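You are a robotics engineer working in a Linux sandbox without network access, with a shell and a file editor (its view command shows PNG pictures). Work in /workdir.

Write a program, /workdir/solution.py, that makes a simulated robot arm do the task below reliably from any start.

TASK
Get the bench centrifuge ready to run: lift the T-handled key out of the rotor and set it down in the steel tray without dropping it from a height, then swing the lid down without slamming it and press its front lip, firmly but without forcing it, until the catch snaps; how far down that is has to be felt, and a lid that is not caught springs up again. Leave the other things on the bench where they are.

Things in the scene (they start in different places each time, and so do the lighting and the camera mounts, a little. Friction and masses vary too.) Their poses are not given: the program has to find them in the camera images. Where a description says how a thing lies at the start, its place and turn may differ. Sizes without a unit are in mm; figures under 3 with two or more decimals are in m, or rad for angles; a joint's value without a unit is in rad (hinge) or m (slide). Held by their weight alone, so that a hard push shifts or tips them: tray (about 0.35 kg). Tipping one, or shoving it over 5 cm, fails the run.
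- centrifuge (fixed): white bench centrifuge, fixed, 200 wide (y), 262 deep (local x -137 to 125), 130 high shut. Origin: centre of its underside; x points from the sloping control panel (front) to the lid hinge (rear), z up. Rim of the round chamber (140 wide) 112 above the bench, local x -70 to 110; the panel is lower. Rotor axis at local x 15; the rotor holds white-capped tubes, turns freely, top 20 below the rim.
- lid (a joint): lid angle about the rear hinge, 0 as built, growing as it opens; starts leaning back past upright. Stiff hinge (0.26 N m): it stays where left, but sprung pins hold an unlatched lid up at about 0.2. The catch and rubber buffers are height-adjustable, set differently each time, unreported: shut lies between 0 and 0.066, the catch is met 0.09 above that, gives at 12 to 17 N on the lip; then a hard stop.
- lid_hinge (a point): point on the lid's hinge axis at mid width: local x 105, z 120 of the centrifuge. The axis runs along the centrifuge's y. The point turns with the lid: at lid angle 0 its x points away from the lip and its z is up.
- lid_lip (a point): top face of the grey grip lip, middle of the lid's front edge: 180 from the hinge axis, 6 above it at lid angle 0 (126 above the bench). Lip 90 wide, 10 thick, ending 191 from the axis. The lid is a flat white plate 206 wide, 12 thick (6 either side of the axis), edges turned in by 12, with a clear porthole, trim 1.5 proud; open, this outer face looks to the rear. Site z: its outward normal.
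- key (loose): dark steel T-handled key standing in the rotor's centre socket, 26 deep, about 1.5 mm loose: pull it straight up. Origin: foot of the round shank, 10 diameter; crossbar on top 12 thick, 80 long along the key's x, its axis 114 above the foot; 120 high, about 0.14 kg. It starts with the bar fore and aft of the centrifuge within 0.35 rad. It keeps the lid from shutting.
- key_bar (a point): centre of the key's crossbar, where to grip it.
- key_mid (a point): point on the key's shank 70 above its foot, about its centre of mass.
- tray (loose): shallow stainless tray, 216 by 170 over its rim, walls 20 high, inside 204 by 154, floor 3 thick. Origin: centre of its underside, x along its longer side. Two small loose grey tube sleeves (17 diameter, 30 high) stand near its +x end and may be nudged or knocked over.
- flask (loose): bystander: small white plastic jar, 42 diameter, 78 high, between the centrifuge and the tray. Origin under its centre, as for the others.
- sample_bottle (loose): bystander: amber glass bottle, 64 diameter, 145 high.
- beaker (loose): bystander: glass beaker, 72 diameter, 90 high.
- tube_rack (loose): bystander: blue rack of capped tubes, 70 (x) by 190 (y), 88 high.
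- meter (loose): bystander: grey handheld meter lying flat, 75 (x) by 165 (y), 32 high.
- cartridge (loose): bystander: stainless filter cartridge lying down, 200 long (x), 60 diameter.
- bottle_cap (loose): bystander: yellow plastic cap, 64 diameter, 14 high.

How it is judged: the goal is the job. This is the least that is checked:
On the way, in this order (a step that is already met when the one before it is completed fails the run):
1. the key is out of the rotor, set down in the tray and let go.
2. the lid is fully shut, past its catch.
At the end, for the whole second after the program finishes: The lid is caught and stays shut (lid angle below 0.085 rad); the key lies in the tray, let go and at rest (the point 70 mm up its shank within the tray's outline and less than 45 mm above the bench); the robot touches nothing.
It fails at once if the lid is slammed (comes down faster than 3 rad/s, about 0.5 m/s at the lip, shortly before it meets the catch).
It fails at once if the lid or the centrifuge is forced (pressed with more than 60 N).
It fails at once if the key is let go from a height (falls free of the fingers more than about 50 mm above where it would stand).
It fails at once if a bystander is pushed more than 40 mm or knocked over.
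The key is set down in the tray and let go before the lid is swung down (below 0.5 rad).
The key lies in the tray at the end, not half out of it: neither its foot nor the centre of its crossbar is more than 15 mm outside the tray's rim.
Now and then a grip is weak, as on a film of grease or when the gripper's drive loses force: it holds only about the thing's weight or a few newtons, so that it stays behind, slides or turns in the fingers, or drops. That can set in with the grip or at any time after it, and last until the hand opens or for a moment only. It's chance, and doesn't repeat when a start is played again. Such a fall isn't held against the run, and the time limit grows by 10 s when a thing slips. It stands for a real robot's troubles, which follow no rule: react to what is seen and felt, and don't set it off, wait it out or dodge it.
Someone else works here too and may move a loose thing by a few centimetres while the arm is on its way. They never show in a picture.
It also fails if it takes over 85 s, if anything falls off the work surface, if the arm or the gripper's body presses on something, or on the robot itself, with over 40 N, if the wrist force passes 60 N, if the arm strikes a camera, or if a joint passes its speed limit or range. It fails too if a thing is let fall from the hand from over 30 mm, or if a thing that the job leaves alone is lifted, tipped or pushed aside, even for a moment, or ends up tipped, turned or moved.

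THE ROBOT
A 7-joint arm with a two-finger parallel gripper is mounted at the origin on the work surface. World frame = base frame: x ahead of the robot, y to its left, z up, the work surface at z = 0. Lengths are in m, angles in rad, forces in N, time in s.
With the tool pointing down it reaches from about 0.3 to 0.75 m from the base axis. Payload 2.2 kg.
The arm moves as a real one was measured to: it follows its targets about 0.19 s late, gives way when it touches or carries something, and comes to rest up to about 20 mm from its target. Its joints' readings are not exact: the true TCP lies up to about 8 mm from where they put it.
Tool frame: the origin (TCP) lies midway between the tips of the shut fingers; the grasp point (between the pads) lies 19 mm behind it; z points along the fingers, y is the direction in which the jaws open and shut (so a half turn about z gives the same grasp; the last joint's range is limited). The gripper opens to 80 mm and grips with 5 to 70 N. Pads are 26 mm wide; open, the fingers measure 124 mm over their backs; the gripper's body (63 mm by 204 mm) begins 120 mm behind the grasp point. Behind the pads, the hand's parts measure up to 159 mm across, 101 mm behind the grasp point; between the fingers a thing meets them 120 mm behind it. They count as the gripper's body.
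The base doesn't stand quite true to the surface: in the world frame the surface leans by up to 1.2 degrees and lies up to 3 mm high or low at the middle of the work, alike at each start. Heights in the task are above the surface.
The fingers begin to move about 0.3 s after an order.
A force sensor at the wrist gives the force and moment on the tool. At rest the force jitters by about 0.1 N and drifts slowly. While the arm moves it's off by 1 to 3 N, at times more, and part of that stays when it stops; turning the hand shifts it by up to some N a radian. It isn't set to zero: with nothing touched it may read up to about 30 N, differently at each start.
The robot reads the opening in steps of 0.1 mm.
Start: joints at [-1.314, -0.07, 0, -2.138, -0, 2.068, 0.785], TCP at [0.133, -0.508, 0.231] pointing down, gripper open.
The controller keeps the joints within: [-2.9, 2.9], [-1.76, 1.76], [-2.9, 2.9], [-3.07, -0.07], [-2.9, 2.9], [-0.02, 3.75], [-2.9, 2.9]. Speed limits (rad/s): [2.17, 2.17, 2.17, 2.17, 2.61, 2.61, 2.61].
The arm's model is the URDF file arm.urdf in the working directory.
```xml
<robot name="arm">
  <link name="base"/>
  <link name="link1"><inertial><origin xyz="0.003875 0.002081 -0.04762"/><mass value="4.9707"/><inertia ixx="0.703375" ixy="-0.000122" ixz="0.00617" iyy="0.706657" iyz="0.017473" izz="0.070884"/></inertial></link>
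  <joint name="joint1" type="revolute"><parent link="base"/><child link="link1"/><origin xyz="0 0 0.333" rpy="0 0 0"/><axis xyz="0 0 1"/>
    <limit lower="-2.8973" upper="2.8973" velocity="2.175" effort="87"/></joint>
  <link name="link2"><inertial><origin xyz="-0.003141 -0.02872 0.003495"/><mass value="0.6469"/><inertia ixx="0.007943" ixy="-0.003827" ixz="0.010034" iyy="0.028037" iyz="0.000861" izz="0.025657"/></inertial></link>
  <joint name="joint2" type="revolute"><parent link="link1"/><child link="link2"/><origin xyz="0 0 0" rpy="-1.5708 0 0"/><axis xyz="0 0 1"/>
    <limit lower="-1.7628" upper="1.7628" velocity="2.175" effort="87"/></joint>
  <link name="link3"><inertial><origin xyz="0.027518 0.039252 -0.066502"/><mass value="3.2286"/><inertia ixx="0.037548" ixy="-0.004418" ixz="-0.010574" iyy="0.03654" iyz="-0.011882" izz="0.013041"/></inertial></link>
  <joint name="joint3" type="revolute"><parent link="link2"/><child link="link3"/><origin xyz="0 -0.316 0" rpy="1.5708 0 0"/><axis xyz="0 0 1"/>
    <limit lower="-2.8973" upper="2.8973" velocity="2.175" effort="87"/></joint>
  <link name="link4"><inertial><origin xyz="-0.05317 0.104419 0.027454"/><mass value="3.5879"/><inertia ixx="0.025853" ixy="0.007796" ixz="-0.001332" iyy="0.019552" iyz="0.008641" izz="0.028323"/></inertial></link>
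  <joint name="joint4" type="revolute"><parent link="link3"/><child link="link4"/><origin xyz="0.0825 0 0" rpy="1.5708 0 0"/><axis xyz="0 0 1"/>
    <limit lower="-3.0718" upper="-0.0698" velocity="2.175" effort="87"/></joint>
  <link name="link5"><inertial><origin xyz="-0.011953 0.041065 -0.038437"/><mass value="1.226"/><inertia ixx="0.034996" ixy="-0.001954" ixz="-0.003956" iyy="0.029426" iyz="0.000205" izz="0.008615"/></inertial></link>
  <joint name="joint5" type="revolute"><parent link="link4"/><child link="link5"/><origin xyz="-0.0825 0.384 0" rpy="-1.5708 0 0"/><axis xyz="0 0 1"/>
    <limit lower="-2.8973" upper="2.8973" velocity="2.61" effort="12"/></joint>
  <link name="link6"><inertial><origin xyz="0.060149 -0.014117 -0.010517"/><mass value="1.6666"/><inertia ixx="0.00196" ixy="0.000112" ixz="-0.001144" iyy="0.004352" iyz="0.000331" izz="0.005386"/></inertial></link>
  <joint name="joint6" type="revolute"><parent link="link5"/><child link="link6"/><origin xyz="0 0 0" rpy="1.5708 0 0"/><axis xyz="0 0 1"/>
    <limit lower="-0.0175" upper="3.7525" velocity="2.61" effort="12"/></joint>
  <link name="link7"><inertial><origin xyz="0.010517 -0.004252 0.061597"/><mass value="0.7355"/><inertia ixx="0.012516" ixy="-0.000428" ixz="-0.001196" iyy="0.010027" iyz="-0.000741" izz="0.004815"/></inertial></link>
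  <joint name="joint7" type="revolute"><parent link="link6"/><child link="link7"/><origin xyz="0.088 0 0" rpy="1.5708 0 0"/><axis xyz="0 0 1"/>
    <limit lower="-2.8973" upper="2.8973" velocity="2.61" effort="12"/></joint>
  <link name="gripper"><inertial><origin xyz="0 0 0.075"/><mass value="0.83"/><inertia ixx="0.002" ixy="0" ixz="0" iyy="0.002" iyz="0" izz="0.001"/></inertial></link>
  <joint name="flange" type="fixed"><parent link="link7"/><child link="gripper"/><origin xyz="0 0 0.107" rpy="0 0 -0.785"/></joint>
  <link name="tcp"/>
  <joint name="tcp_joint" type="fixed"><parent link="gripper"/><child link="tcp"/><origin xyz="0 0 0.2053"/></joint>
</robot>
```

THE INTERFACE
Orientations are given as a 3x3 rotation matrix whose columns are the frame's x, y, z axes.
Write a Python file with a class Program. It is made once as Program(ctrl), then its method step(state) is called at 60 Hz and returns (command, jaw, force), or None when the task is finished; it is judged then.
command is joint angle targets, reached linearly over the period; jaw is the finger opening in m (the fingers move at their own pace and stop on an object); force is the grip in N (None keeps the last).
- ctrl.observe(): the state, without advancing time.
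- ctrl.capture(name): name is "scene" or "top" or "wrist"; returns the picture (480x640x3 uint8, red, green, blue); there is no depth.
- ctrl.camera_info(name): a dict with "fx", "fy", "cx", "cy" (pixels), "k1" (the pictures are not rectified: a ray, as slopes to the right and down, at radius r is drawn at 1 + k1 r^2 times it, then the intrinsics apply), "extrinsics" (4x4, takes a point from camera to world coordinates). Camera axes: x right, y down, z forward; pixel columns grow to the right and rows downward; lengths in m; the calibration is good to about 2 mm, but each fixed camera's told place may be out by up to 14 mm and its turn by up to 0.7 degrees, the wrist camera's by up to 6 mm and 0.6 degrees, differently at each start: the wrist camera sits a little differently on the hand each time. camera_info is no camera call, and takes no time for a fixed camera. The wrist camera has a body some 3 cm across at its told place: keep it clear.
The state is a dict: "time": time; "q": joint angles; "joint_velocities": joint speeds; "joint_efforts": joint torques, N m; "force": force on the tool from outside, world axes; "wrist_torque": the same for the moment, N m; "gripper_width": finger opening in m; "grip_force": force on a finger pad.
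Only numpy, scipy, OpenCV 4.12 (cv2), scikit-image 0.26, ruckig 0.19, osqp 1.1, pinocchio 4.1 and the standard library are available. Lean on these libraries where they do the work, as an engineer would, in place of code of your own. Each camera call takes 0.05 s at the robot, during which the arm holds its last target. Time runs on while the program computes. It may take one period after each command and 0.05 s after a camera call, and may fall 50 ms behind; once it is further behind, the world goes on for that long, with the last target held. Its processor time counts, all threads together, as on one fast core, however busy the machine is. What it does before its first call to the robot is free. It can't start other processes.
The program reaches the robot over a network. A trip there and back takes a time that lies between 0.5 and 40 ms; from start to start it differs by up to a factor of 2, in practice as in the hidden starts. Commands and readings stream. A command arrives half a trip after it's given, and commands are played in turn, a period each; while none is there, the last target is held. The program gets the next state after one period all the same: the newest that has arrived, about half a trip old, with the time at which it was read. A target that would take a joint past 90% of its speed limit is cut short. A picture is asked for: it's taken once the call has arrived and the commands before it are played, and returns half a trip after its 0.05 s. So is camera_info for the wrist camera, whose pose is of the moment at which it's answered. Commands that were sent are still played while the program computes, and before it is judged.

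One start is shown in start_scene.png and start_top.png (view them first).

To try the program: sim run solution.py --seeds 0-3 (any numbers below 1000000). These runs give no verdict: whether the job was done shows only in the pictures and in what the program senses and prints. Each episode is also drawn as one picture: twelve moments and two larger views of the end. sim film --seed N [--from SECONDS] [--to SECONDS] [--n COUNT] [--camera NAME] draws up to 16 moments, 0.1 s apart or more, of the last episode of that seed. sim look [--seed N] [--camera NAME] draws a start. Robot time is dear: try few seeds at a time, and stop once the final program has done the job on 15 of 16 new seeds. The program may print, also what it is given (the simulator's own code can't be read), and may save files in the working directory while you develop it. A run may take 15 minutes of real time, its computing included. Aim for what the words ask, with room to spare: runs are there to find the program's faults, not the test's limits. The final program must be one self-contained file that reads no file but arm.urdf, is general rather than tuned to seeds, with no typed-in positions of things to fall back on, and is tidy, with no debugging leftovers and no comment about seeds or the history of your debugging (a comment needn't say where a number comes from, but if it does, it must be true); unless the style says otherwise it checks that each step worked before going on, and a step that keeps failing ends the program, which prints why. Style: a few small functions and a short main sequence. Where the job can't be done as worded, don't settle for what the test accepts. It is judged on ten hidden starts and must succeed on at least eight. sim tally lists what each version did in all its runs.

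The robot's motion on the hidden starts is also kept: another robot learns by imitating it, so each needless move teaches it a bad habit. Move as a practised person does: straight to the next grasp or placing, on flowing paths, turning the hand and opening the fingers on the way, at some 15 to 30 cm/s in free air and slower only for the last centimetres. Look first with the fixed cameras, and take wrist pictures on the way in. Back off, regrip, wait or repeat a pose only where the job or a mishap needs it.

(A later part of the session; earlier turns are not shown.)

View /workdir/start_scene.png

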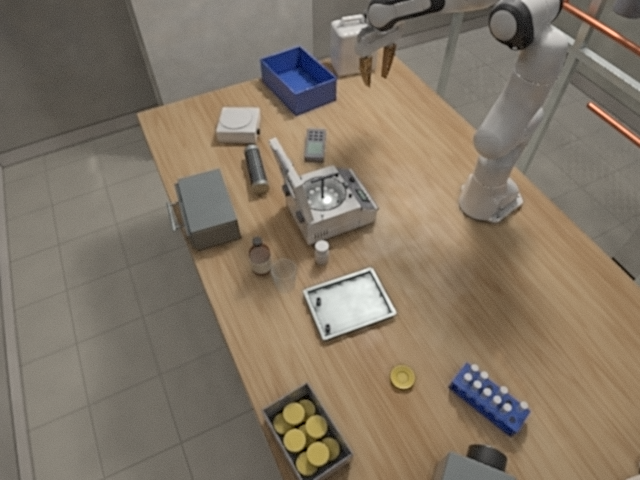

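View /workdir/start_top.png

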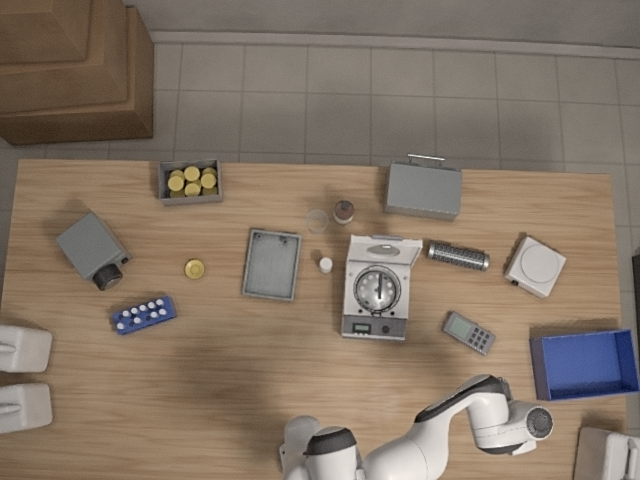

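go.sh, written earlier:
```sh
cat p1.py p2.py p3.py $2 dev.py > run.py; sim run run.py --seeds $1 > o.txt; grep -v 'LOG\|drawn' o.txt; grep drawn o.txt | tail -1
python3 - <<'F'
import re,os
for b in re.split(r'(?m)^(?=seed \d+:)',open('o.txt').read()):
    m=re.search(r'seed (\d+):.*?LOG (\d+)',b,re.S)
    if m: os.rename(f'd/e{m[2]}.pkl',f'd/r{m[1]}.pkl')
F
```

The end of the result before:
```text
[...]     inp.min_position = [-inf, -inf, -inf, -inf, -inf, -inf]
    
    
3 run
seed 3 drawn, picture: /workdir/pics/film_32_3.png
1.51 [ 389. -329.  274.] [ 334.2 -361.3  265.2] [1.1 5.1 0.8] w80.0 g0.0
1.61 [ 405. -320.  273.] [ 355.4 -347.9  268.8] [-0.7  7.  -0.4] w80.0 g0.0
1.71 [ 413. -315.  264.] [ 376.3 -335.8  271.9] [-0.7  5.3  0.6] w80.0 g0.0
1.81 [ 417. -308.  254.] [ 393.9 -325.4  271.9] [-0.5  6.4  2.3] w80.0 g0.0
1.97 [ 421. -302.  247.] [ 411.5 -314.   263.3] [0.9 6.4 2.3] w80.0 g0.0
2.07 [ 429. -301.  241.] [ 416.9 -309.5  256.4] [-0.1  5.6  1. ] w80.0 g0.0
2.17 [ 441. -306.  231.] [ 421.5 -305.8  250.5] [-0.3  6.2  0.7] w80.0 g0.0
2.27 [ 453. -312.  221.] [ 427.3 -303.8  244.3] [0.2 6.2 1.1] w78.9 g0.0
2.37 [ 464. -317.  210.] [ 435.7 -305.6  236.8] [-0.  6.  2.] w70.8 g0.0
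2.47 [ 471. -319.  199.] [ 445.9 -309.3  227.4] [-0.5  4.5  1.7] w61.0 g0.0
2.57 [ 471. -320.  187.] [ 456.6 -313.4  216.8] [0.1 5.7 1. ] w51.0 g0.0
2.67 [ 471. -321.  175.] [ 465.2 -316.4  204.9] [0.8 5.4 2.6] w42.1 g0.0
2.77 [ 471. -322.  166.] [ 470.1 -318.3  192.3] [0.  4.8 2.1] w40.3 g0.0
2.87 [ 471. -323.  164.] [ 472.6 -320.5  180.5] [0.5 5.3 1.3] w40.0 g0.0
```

```bash
cd /workdir; python3 - <<'E'
s=open('p2.py').read()
a=s.index("    def advance");b=s.index("    def move")
s=s[:a]+'''    def aim(self, goal, speed):
        """Plan from the present motion to rest at `goal`; yield per period, true on arrival."""
        plan, trajectory = self.plan, ruckig.Trajectory(6)
        gap = abs(goal - self.target)[:3] + 1e-6
        plan.target_position = np.round(goal, 6)
        plan.max_velocity = [speed * gap.max() / np.linalg.norm(gap)] * 3 + [1.2] * 3
        try:
            plan.synchronization = ruckig.Synchronization.Phase
            self.planner.calculate(plan, trajectory)
        except ruckig.RuckigError:
            plan.synchronization = ruckig.Synchronization.No
            self.planner.calculate(plan, trajectory)
        for time in count(PERIOD, PERIOD):
            plan.current_position, plan.current_velocity, plan.current_acceleration = np.round(
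                trajectory.at_time(min(time, trajectory.duration)), 6)
            self.joints = self.solve(self.target, self.joints)
            yield time >= trajectory.duration

'''+s[b:]
s=s.replace('''        while np.linalg.norm((goal''','''        motion = self.aim(goal, speed)
        while np.linalg.norm((goal''').replace("self.advance(goal, speed)","next(motion)")
s=s.replace("        rest = self.target + velocity * (0.08 + speed / 1.6)\n","        motion = self.aim(self.target + velocity * (0.08 + speed / 1.6), speed + 0.01)\n").replace("self.advance(rest, speed + 0.01)","next(motion)")
s=s.replace('''        self.planner = ruckig.Ruckig(6, PERIOD)
        self.plan, self.next = ruckig.InputParameter(6), ruckig.OutputParameter(6)
''','''        self.planner, self.plan = ruckig.Ruckig(6), ruckig.InputParameter(6)
''').replace("        self.plan.synchronization = ruckig.Synchronization.Phase\n","")
open('p2.py','w').write(s)
s=open('p1.py').read().replace("import product","import count, product");open('p1.py','w').write(s)
E
python3 sh.py 2 4.5 30 6; sim film --seed 2 --from 8.6 --to 11.6 --n 16 --camera wrist
```

```text
4.56 [456. 199. 162.] [455.5 200.5 166.5] [ 0.3 -0.3 -0.3] w40.0 g0.0
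4.66 [456. 199. 162.] [455.6 200.4 162.3] [ 0.8 -0.8  0.1] w36.7 g0.0
4.76 [456. 199. 162.] [455.5 200.5 161.1] [ 1.  -0.8 -0.1] w27.6 g0.0
4.86 [456. 199. 162.] [455.5 200.5 161.1] [ 1.1 -0.5 -0.1] w17.7 g0.0
4.96 [456. 199. 162.] [455.4 200.5 161.1] [ 0.8 -0.9  0. ] w8.6 g40.0
5.06 [456. 199. 164.] [455.4 200.5 161.1] [ 0.9 -0.5  0.2] w8.6 g40.0
5.16 [456. 199. 171.] [455.4 200.5 161.1] [ 0.9 -0.5  0.3] w8.6 g40.0
5.26 [456. 199. 181.] [455.6 200.5 161.7] [ 1.  -0.4 -1.8] w8.6 g40.0
5.36 [456. 199. 191.] [455.5 199.6 164.4] [ 0.8  0.  -2.7] w8.6 g40.0
5.46 [456. 199. 203.] [455.4 198.7 170.5] [ 0.1  0.4 -2.6] w8.7 g40.0
5.56 [456. 199. 221.] [455.5 198.2 179.7] [-0.7  0.6 -2.2] w8.7 g40.0
5.66 [456. 199. 241.] [455.5 197.5 192.4] [ 0.3 -0.  -2.8] w8.6 g40.0
5.76 [454. 198. 259.] [455.6 196.6 208.7] [ 1.8 -1.5 -1.9] w8.6 g40.0
5.86 [448. 190. 269.] [455.4 196.3 227.7] [ 0.6 -1.2 -1.8] w8.6 g40.0
5.96 [441. 174. 271.] [453.9 195.3 246.3] [ 0.4 -0.6 -1.6] w8.6 g40.0
6.06 [434. 150. 268.] [449.1 191.1 260.4] [ 0.   0.9 -0.1] w8.6 g40.0
6.16 [427. 124. 265.] [443.2 180.6 268.9] [ 0.3  1.1 -0.7] w8.6 g40.0
6.26 [419.  99. 261.] [437.  161.9 271.6] [ 0.3 -0.3 -0.9] w8.6 g40.0
6.36 [412.  73. 257.] [430.3 137.1 270.2] [ 0.3  1.5 -1.6] w8.6 g40.0
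6.46 [406.  49. 253.] [423.  110.1 266.5] [ 1.4  0.2 -1.4] w8.6 g40.0
6.56 [403.  23. 252.] [415.9  83.5 261.9] [ 2.7 -1.3 -2.3] w8.6 g40.0
6.66 [407.  -3. 252.] [409.2  58.  257.3] [-0.5 -2.1 -3.4] w8.6 g40.0
6.76 [416. -29. 251.] [404.6  33.  254.1] [ 1.6 -0.2 -2.8] w8.6 g40.0
6.86 [425. -55. 250.] [404.7   8.3 252.2] [ 1.8 -0.2 -1.3] w8.6 g40.0
6.96 [434. -81. 249.] [409.3 -16.4 251.4] [ 0.8 -0.4 -0.8] w8.6 g40.0
7.06 [ 443. -107.  249.] [417.2 -41.3 251.3] [ 0.7  0.2 -1.9] w8.6 g40.0
7.16 [ 452. -133.  248.] [426.9 -66.5 251.3] [ 2.6 -0.6 -0.6] w8.6 g40.0
7.26 [ 461. -159.  247.] [437.4 -92.  250.8] [ 1.2 -1.1 -0.8] w8.6 g40.0
7.36 [ 470. -184.  246.] [ 447.9 -118.   249.7] [-0.3 -0.3 -1.2] w8.6 g40.0
7.46 [ 479. -209.  246.] [ 458.2 -144.1  248.3] [ 0.9 -1.8 -1.8] w8.6 g40.0
7.56 [ 486. -229.  243.] [ 468.1 -170.3  246.8] [ 2.  -0.5 -1.4] w8.6 g40.0
7.66 [ 488. -243.  232.] [ 477.7 -195.3  245.2] [ 2.2 -1.5 -0.7] w8.6 g40.0
7.76 [ 489. -248.  216.] [ 485.6 -217.5  241.8] [ 0.8 -1.6 -2.3] w8.6 g40.0
7.86 [ 491. -249.  198.] [ 490.4 -235.   233.7] [-0.4 -2.8 -1.2] w8.6 g40.0
8.02 [ 492. -249.  181.] [ 493.2 -249.1  212.3] [ 0.6 -1.8 -1. ] w8.6 g40.0
8.12 [ 491. -252.  163.] [ 494.3 -251.2  199.2] [ 1.3 -0.6 -0.6] w8.6 g40.0
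8.22 [ 489. -255.  146.] [ 495.2 -252.6  185.8] [ 0.9 -1.3 -1.2] w8.6 g40.0
8.32 [ 486. -258.  129.] [ 494.8 -253.4  170.6] [ 0.7 -0.2 -1.7] w8.6 g40.0
8.42 [ 485. -261.  115.] [ 493.5 -254.6  154.2] [ 1.6 -0.6 -1.8] w8.6 g40.0
8.52 [ 484. -262.  109.] [ 491.3 -256.6  137.8] [ 1.5 -1.5 -2.1] w8.6 g40.0
8.62 [ 483. -263.  105.] [ 488.9 -259.1  123.2] [ 1.2 -1.  -3.8] w8.6 g40.0
8.72 [ 483. -263.   98.] [ 486.8 -261.1  112.4] [ 1.2 -0.7 -3.3] w8.6 g40.0
8.82 [ 482. -264.   90.] [ 485.5 -262.4  105.3] [ 1.1 -1.1 -2.3] w8.6 g40.0
8.92 [ 482. -265.   84.] [ 484.9 -263.2   99.6] [0.1 0.5 0. ] w8.6 g40.0
9.02 [ 486. -265.   81.] [ 484.3 -263.7   93.4] [-0.6  0.4 -0. ] w8.6 g40.0
9.12 [ 492. -266.   77.] [ 484.4 -264.2   87.8] [ 0.2  0.3 -0. ] w9.9 g7.0
9.22 [ 498. -266.   71.] [ 484.9 -264.8   83. ] [ 0.4  0.4 -0.8] w9.9 g7.0
9.32 [ 504. -266.   66.] [ 487.3 -266.    79.3] [0.1 0.1 1.1] w9.9 g7.0
9.42 [ 509. -267.   60.] [ 491.8 -267.5   76.1] [-0.3  0.5  2.3] w9.9 g7.0
9.52 [ 514. -266.   54.] [ 497.2 -268.3   72.2] [-0.  -0.4  1.9] w9.9 g7.0
9.62 [ 518. -266.   48.] [ 503.2 -268.8   67.3] [ 0.5 -0.6  1.9] w10.0 g7.0
9.72 [ 522. -266.   41.] [ 509.1 -268.8   61.1] [ 1.3 -0.6  2.7] w10.1 g7.0
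9.82 [ 526. -265.   34.] [ 514.5 -268.5   53.9] [ 0.5 -0.6  1.7] w10.2 g6.9
9.92 [ 528. -265.   29.] [ 519.3 -267.9   46.2] [ 0.4 -0.2  2. ] w10.3 g6.9
10.02 [ 529. -265.   26.] [ 523.4 -267.2   38.6] [0.  0.5 2.9] w10.4 g6.9
10.12 [ 530. -264.   21.] [ 526.  -266.9   32. ] [ 0.8 -0.1  1.7] w10.5 g6.9
10.22 [ 531. -264.   18.] [ 527.7 -266.9   27.1] [ 0.4 -0.1  1.9] w10.5 g6.9
10.32 [ 532. -264.   18.] [ 529.  -267.3   25.2] [-0.9  0.3  7.3] w10.6 g6.9
10.42 [ 532. -264.   17.] [ 529.9 -267.2   25.6] [-0.8  0.5  5.7] w10.5 g7.0
10.52 [ 532. -264.   17.] [ 529.9 -267.1   25.5] [-0.6  0.2  6.3] w10.5 g7.0
10.62 [ 532. -264.   17.] [ 529.9 -267.1   25.3] [0.  0.2 4. ] w12.7 g0.0
10.72 [ 532. -264.   17.] [ 529.  -266.4   23. ] [0.6 0.9 1.9] w21.4 g0.1
10.82 [ 532. -264.   17.] [ 528.  -265.9   20.2] [0.3 0.  1.6] w31.2 g0.2
10.92 [ 532. -264.   17.] [ 527.5 -265.6   18.5] [ 0.1 -0.1  1.5] w41.2 g0.2
11.02 [ 532. -264.   17.] [ 527.3 -265.5   18. ] [ 0.3 -0.   1.2] w51.2 g0.2
11.12 [ 532. -264.   18.] [ 527.4 -265.5   18. ] [0.4 0.  1.2] w61.2 g0.2
11.22 [ 532. -264.   22.] [ 527.5 -265.4   18. ] [0.3 0.4 1.7] w71.2 g0.0
11.32 [ 532. -264.   34.] [ 527.6 -265.2   18. ] [0.1 0.4 1.8] w78.7 g0.0
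11.42 [ 532. -264.   53.] [ 528.2 -265.3   19. ] [0.2 0.3 1.3] w79.8 g0.0
11.52 [ 532. -264.   75.] [ 530.3 -266.2   24.6] [0.2 0.5 0.2] w80.0 g0.0
11.62 [ 532. -264.   97.] [ 532.4 -266.5   37.4] [ 0.5  0.5 -0.1] w80.0 g0.0
11.72 [ 532. -264.  119.] [ 534.4 -266.    56.6] [0.4 1.3 0.9] w80.0 g0.0
11.82 [ 532. -264.  141.] [ 535.9 -265.    79.7] [0.2 0.3 2.4] w80.0 g0.0
11.97 [ 532. -263.  163.] [ 536.9 -262.7  116.3] [0.7 0.8 3.8] w80.0 g0.0
12.07 [ 531. -259.  180.] [ 536.8 -261.2  136.7] [0.4 0.6 2.2] w80.0 g0.0
12.17 [ 530. -247.  192.] [ 536.  -259.4  155.3] [1.4 1.2 0.3] w80.0 g0.0
12.27 [ 529. -227.  201.] [ 535.  -256.7  172.1] [ 1.8 -1.4  2. ] w77.9 g0.0
12.37 [ 528. -202.  210.] [ 533.4 -249.4  186.1] [ 0.3 -0.4  2.2] w69.2 g0.0
12.47 [ 528. -176.  219.] [ 532.4 -235.3  197.5] [ 0.1 -1.4  2.2] w59.3 g0.0
12.57 [ 527. -150.  227.] [ 531.9 -214.5  207.5] [ 0.9 -1.4  1. ] w49.4 g0.0
12.67 [ 526. -124.  236.] [ 531.3 -189.1  216.6] [ 0.7 -0.9  2.7] w39.4 g0.0
12.77 [525. -99. 245.] [ 530.  -161.9  225.3] [1.8 0.4 3. ] w29.4 g0.0
12.87 [525. -74. 254.] [ 527.9 -134.8  233.6] [0.6 3.2 2.9] w19.4 g0.0
12.97 [524. -50. 263.] [ 525.3 -109.   241.6] [0.3 0.2 2. ] w9.4 g0.0
13.07 [526. -26. 269.] [522.7 -84.3 249.5] [0.2 0.9 1.9] w1.5 g0.0
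13.17 [534.  -0. 271.] [520.8 -60.7 257.3] [1.  0.9 2.3] w0.5 g0.0
13.27 [542.  26. 272.] [521.2 -37.2 263.9] [0.1 2.3 1.9] w0.5 g0.0
13.37 [550.  51. 274.] [525.2 -13.2 268.6] [0.2 1.3 1. ] w0.5 g0.0
13.47 [558.  77. 276.] [532.   11.2 271.6] [-0.1  0.6  2. ] w0.5 g0.0
13.57 [567. 101. 278.] [541.1  36.1 273.7] [-0.   0.  -0.1] w0.5 g0.0
13.67 [572. 121. 279.] [550.6  61.4 275.2] [ 0.1 -1.7  0.6] w0.5 g0.0
13.77 [571. 133. 281.] [559.8  86.1 276.4] [ 0.4 -0.7 -0.7] w0.5 g0.0
13.87 [563. 141. 283.] [567.  108.2 277.5] [ 0.8 -0.7 -0.8] w0.5 g0.0
13.97 [551. 149. 284.] [569.7 125.5 278.2] [1.1 0.7 0.6] w0.5 g0.0
14.07 [537. 157. 285.] [566.5 137.5 279.3] [ 2.2 -1.5 -0. ] w0.5 g1.7
14.17 [522. 164. 285.] [560.6 144.4 281.4] [ 3.7 -2.1  0.6] w0.5 g1.1
14.27 [508. 171. 284.] [550.4 150.9 283.1] [ 2.1 -1.7 -0.6] w0.5 g1.0
14.37 [494. 178. 281.] [537.3 157.9 284. ] [ 3.1 -1.8 -1. ] w0.5 g1.0
14.47 [480. 185. 278.] [522.7 165.5 284.2] [ 2.2 -2.1 -0.8] w0.5 g1.0
14.57 [467. 191. 272.] [507.3 173.5 283.2] [ 1.1 -1.2 -0.6] w0.5 g0.9
14.67 [455. 198. 265.] [492.1 181.4 280.8] [ 1.8 -0.1  1. ] w0.5 g0.8
14.77 [443. 204. 257.] [476.8 188.6 276.8] [ 1.6 -0.5  1. ] w0.5 g0.7
14.87 [432. 209. 247.] [461.7 195.  271.1] [ 1.5 -0.6 -0.2] w0.5 g0.6
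14.97 [421. 215. 235.] [447.8 201.  263.7] [-0.2 -1.5  0.8] w0.5 g0.5
15.07 [412. 219. 223.] [435.4 206.7 254.4] [ 0.5 -1.5  1.1] w0.5 g0.4
15.17 [404. 223. 210.] [424.3 211.9 243.4] [ 0.5 -0.   0.7] w0.5 g0.3
15.27 [397. 227. 196.] [414.5 216.8 231.1] [-0.   0.1 -0. ] w0.5 g0.3
15.37 [392. 230. 182.] [405.7 220.9 218.3] [0.  0.3 1.4] w0.5 g0.2
15.47 [389. 231. 171.] [398.6 224.6 204.8] [ 0.3 -0.8  1.2] w0.5 g0.2
15.57 [387. 232. 167.] [393.  227.6 190.6] [-0.1 -0.4  0.5] w0.5 g0.1
15.67 [385. 234. 166.] [389.1 229.8 178. ] [0. 0. 0.] w0.5 g0.1
15.77 [384. 234. 163.] [386.3 231.1 169.4] [-0.1  0.6  0.3] w0.5 g0.1
15.87 [384. 234. 158.] [384.3 231.8 164.8] [-0.4  0.3  0.4] w0.5 g0.1
15.97 [384. 235. 153.] [383.4 232.2 161.9] [ 0.5 -0.3  1.5] w0.5 g1.2
16.07 [383. 235. 148.] [383.4 232.3 159.8] [-0.7 -0.3  2.9] w0.5 g1.2
16.17 [383. 235. 143.] [383.  232.5 157. ] [-1.6 -0.1  3. ] w0.5 g1.4
16.27 [383. 235. 138.] [382.5 232.9 153.2] [-1.2 -0.3  3.6] w0.5 g1.6
16.37 [382. 235. 133.] [381.8 233.2 148.8] [-1.4  0.1  4.4] w0.5 g1.8
16.47 [382. 235. 128.] [381.2 233.6 144.3] [-2.2 -0.5  6.1] w0.5 g5.4
16.57 [382. 236. 124.] [381.1 233.8 142.9] [-3.4 -1.4 10.1] w0.5 g4.9
16.67 [382. 236. 120.] [380.9 233.8 141.7] [-3.8 -1.   9.8] w0.5 g4.6
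16.77 [381. 236. 116.] [380.5 234.  138.6] [-3.9 -1.1  8.8] w0.5 g3.7
16.87 [381. 236. 112.] [379.9 234.2 133.2] [-2.9 -0.7  6.2] w0.5 g2.3
16.97 [381. 236. 108.] [380.  234.7 128.1] [-7.3 -3.8 21.7] w0.5 g13.9
17.07 [381. 236. 106.] [379.9 234.6 128.6] [-5.5 -2.9 16. ] w0.5 g8.0
17.17 [380. 236. 110.] [379.9 234.7 128.6] [-6. -3. 17.] w0.5 g8.8
17.27 [380. 237. 122.] [379.9 234.7 128.6] [-6.2 -3.2 17.6] w0.5 g8.9
17.37 [380. 237. 140.] [379.9 234.6 129.3] [-4.2 -1.7  9.6] w0.5 g3.5
17.47 [380. 237. 160.] [379.7 234.5 130. ] [-1.2 -0.4  1.7] w0.5 g0.4
17.57 [379. 237. 180.] [378.5 233.8 133.1] [ 0.1 -0.1 -1. ] w0.5 g0.0
17.67 [379. 237. 197.] [377.7 233.2 143. ] [-0.7 -0.7 -0.8] w0.5 g0.0
17.77 [379. 237. 208.] [378.3 233.5 159.5] [-1.1 -1.2 -2.3] w0.5 g0.0
17.87 [378. 238. 210.] [379.2 234.1 178.7] [-0.4  0.2  0.6] w0.5 g0.0
17.97 [378. 238. 211.] [379.3 234.7 195.4] [-0.6 -0.5  0.7] w0.5 g0.0
18.07 [378. 238. 211.] [378.9 235.4 206.3] [-0.2 -0.7  1.7] w0.5 g0.0
picture: /workdir/pics/part_0_2.png
```

View /workdir/pics/part_0_2.png

```bash
cd /workdir; sed -i "s/grep -v 'LOG/grep -v ' 0.00 \\\\|LOG/" go.sh; bash go.sh 1,11,16,18,19,21
```

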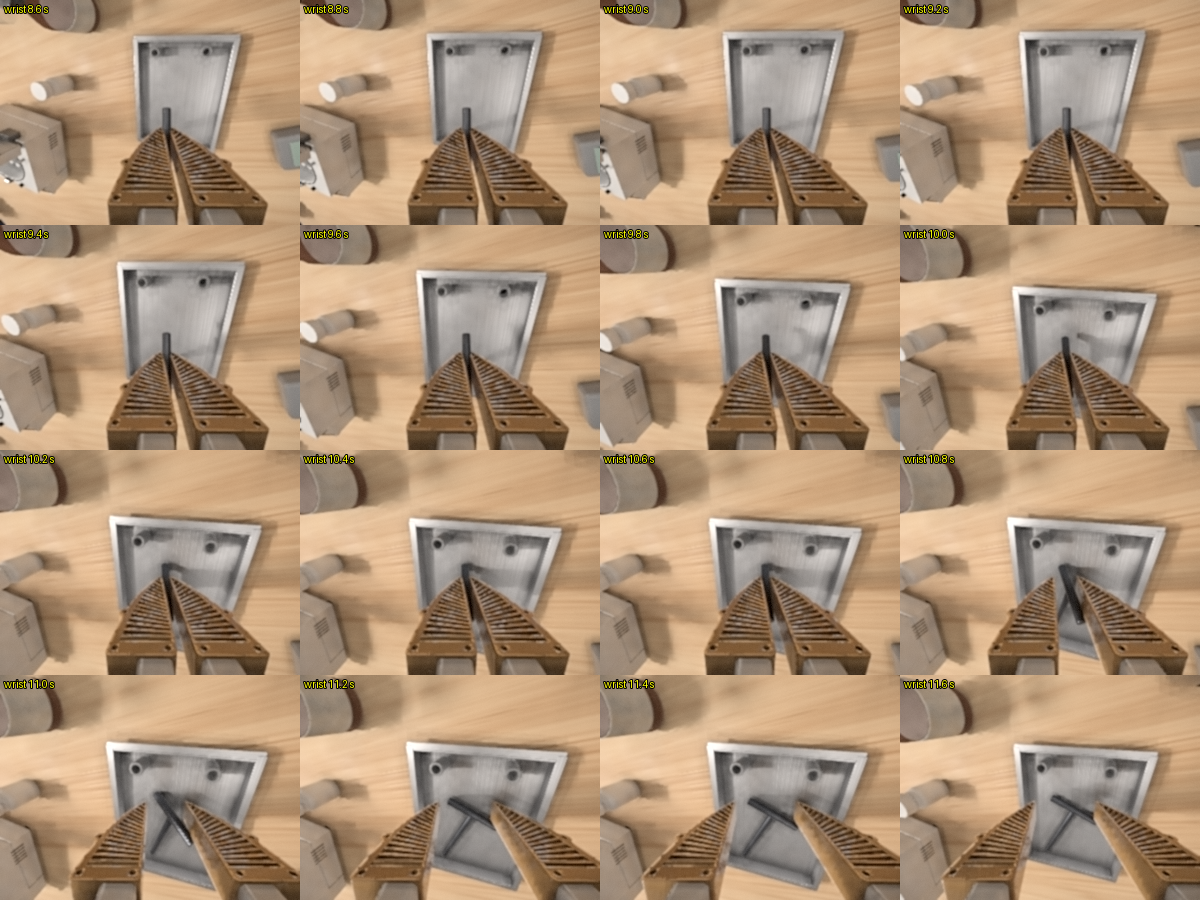

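```text
seed 1: stopped at 19.47 s: the force at the wrist passed 60 N (19.47 s, 0.59 s of it while the program computed)
  peaks (forces smoothed over 0.04 s; joint_speed as a share of its limit): {'wrist_N': 60.97, 'joint_speed': 0.72}
  printed:
    1.86 cent 0.39 0.966 [ 0.45  -0.326  0.002  0.138]
    1.86 bar 0.275 0.033 -0.15 0.001
    3.40 grasp [ 0.002 -0.002 -0.001 -0.003  0.002  0.003] 0.009 [ 0.292 -0.054  0.41 ]
    7.07 tray 0.699 0.75 [ 0.619  0.315  0.    -0.068]
    8.03 arc
    9.70 open [-0.703  0.355  7.113] [-0.003  0.001  0.    -0.005 -0.004  0.004]
    11.30 flat 0.549 [0.725 0.247 0.009] [-1.  0.  0.]
    11.30 in tray [ 0.11  -0.061  0.009] [ 0.224 -0.053  0.009]
    14.18 bar 0.007 0.001 0.78 -0.008
    14.18 bar 0.002 0.0 0.81 0.007
    14.18 flat 0.625 [0.521 0.399 0.006] [0.098 0.995 0.   ]
    14.18 flat 0.492 [0.562 0.306 0.05 ] [-0.981  0.195  0.   ]
    14.18 flat 0.428 [0.451 0.15  0.112] [ 0.098 -0.995  0.   ]
    14.18 flat 0.536 [0.506 0.247 0.006] [-0.098 -0.995  0.   ]
    14.18 flat 0.54 [0.564 0.368 0.05 ] [0.098 0.995 0.   ]
    14.18 flat 0.424 [0.447 0.406 0.112] [0.098 0.995 0.   ]
    14.18 fallen 0.645 [0.527 0.399 0.01 ] [-0.957  0.137 -0.255] [0.135 0.991 0.024]
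    14.18 fallen 0.646 [0.526 0.399 0.008] [-0.956  0.139 -0.26 ] [0.136 0.99  0.028]
    14.18 fallen 0.589 [0.509 0.258 0.01 ] [ 0.79  -0.261  0.555] [-0.254 -0.963 -0.091]
    14.18 tray 0.53 0.5 [ 0.609  0.314  0.    -0.089]
    14.18 regrasp [0.52  0.36  0.007 1.434 0.    0.   ]
seed 11: ran (18.19 s, 0.06 s of it while the program computed)
  peaks (forces smoothed over 0.04 s; joint_speed as a share of its limit): {'wrist_N': 22.88, 'joint_speed': 0.51}
  printed:
    2.84 cent 0.4 1.0 [ 0.427  0.082 -0.001 -0.196]
    2.84 bar 0.3 0.021 0.12 0.002
    4.48 grasp [ 0.002  0.001 -0.002  0.004  0.001  0.005] 0.009 [-0.823 -0.227  0.294]
    6.95 tray 0.691 0.741 [ 0.492 -0.278  0.    -0.224]
    7.89 arc
    9.34 open [0.74  0.745 2.014] [-0.001 -0.001 -0.002  0.008  0.001 -0.003]
    10.94 flat 0.765 [ 0.514 -0.278  0.009] [ 0.831 -0.556  0.   ]
    10.94 in tray [0.021 0.005 0.009] [-0.085  0.046  0.009]
    12.35 swing
    14.40 press
    15.67 pressed 0.144 [-0.074 -0.003  0.127] [-7.288 -0.172 22.161]
    16.83 shut 0.818 0.03
    Done: the key lies in the tray and the lid is caught.
seed 16: ran (23.5 s, 0.56 s of it while the program computed)
  peaks (forces smoothed over 0.04 s; joint_speed as a share of its limit): {'wrist_N': 20.93, 'joint_speed': 0.65}
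  printed:
    3.71 cent 0.448 1.0 [ 0.541  0.312  0.003 -0.303]
    3.71 bar 0.256 0.03 0.18 0.001
    5.27 grasp [ 0.001  0.001 -0.001  0.005 -0.     0.004] 0.009 [ 0.147 -0.288  0.567]
    8.28 tray 0.643 0.5 [ 0.52  -0.186  0.    -0.188]
    9.21 arc
    10.62 open [-0.461 -1.448  6.446] [-0.002 -0.002 -0.001  0.009  0.002 -0.002]
    12.22 flat 0.572 [ 0.61  -0.277  0.009] [-0.195 -0.981  0.   ]
    12.22 in tray [ 0.105 -0.073  0.009] [0.106 0.041 0.009]
    15.07 bar 0.018 0.005 -0.24 -0.001
    15.07 bar 0.013 -0.001 -0.57 0.007
    15.07 flat 1.0 [ 0.532 -0.198  0.006] [ 0.773 -0.634  0.   ]
    15.07 flat 0.92 [ 0.532 -0.191  0.05 ] [ 0.773 -0.634  0.   ]
    15.07 flat 0.676 [ 0.533 -0.181  0.112] [ 0.773 -0.634  0.   ]
    15.07 flat 0.966 [ 0.532 -0.198  0.006] [ 0.773 -0.634  0.   ]
    15.07 flat 0.886 [ 0.53  -0.199  0.05 ] [ 0.773 -0.634  0.   ]
    15.07 flat 0.734 [ 0.53  -0.199  0.112] [ 0.773 -0.634  0.   ]
    15.07 fallen 0.752 [ 0.532 -0.197  0.012] [0.606 0.794 0.049] [ 0.791 -0.608  0.077]
    15.07 fallen 0.752 [ 0.532 -0.197  0.012] [0.606 0.794 0.049] [ 0.791 -0.608  0.077]
    15.07 fallen 0.752 [ 0.532 -0.197  0.012] [0.604 0.795 0.056] [ 0.791 -0.607  0.078]
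    15.07 tray 0.653 0.724 [ 0.522 -0.186  0.    -0.188]
    17.59 swing
    19.57 press
    20.96 pressed 0.145 [-0.076 -0.002  0.128] [-6.959 -3.526 20.079]
    22.14 shut 0.708 0.06
    Done: the key lies in the tray and the lid is caught.
seed 18: ran (19.45 s, 0.06 s of it while the program computed)
  peaks (forces smoothed over 0.04 s; joint_speed as a share of its limit): {'wrist_N': 21.58, 'joint_speed': 0.5}
  printed:
    1.98 cent 0.374 0.976 [ 0.451 -0.26   0.006 -0.287]
    1.98 bar 0.295 0.027 0.27 0.002
    3.58 grasp [-0.002 -0.002 -0.003  0.002 -0.003  0.005] 0.009 [-0.576 -0.175  0.109]
    6.97 tray 0.681 0.571 [0.635 0.311 0.    0.023]
    7.90 arc
    9.50 open [-2.286  0.769  6.983] [-0.003  0.002  0.004 -0.005 -0.002 -0.001]
    11.10 flat 0.633 [0.672 0.306 0.009] [0.981 0.195 0.   ]
    11.10 in tray [ 0.038 -0.006  0.009] [-0.075 -0.025  0.009]
    13.49 swing
    15.61 press
    16.93 pressed 0.143 [-0.077  0.002  0.127] [-6.407  2.928 20.197]
    18.09 shut 0.822 0.05
    Done: the key lies in the tray and the lid is caught.
seed 19: ran (19.79 s, 0.05 s of it while the program computed)
  peaks (forces smoothed over 0.04 s; joint_speed as a share of its limit): {'wrist_N': 21.25, 'joint_speed': 0.39}
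  printed:
    2.02 cent 0.35 0.866 [ 0.477 -0.302  0.004 -0.751]
    2.02 bar 0.268 0.021 -0.36 0.0
    3.81 grasp [ 0.     0.    -0.002 -0.005  0.001  0.004] 0.009 [-0.07  -1.054  0.773]
    7.06 tray 0.758 0.724 [ 0.467  0.221  0.    -0.289]
    8.00 arc
    9.47 open [1.136 0.938 1.953] [-0.002  0.003 -0.002 -0.006  0.003  0.002]
    11.07 flat 0.628 [0.487 0.225 0.009] [0.981 0.195 0.   ]
    11.07 in tray [0.018 0.009 0.009] [-0.083 -0.044  0.009]
    13.85 swing
    15.97 press
    17.27 pressed 0.145 [-0.077 -0.002  0.129] [-5.559  5.034 20.182]
    18.43 shut 0.857 0.05
    Done: the key lies in the tray and the lid is caught.
seed 21: ran (19.23 s, 0.06 s of it while the program computed)
  peaks (forces smoothed over 0.04 s; joint_speed as a share of its limit): {'wrist_N': 22.81, 'joint_speed': 0.64}
  printed:
    3.04 cent 0.319 1.0 [ 0.421  0.102  0.004 -0.494]
    3.04 bar 0.268 0.041 0.33 0.002
    4.72 grasp [-0.001  0.001 -0.001  0.011  0.001  0.003] 0.009 [-0.683  0.922 -0.023]
    7.70 tray 0.669 0.717 [ 0.622 -0.171  0.    -0.245]
    8.68 arc
    10.16 open [-0.216 -0.098  2.871] [-0.002 -0.001 -0.002  0.006  0.003 -0.   ]
    11.76 flat 0.733 [ 0.639 -0.173  0.009] [ 0.773 -0.634  0.   ]
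    11.76 in tray [0.017 0.003 0.009] [-0.086  0.052  0.009]
    13.26 swing
    15.41 press
    16.71 pressed 0.141 [-0.075 -0.003  0.126] [-7.447 -0.381 20.635]
    17.88 shut 0.918 0.04
    Done: the key lies in the tray and the lid is caught.
6 run
seed 21 drawn, picture: /workdir/pics/film_38_21.png
```

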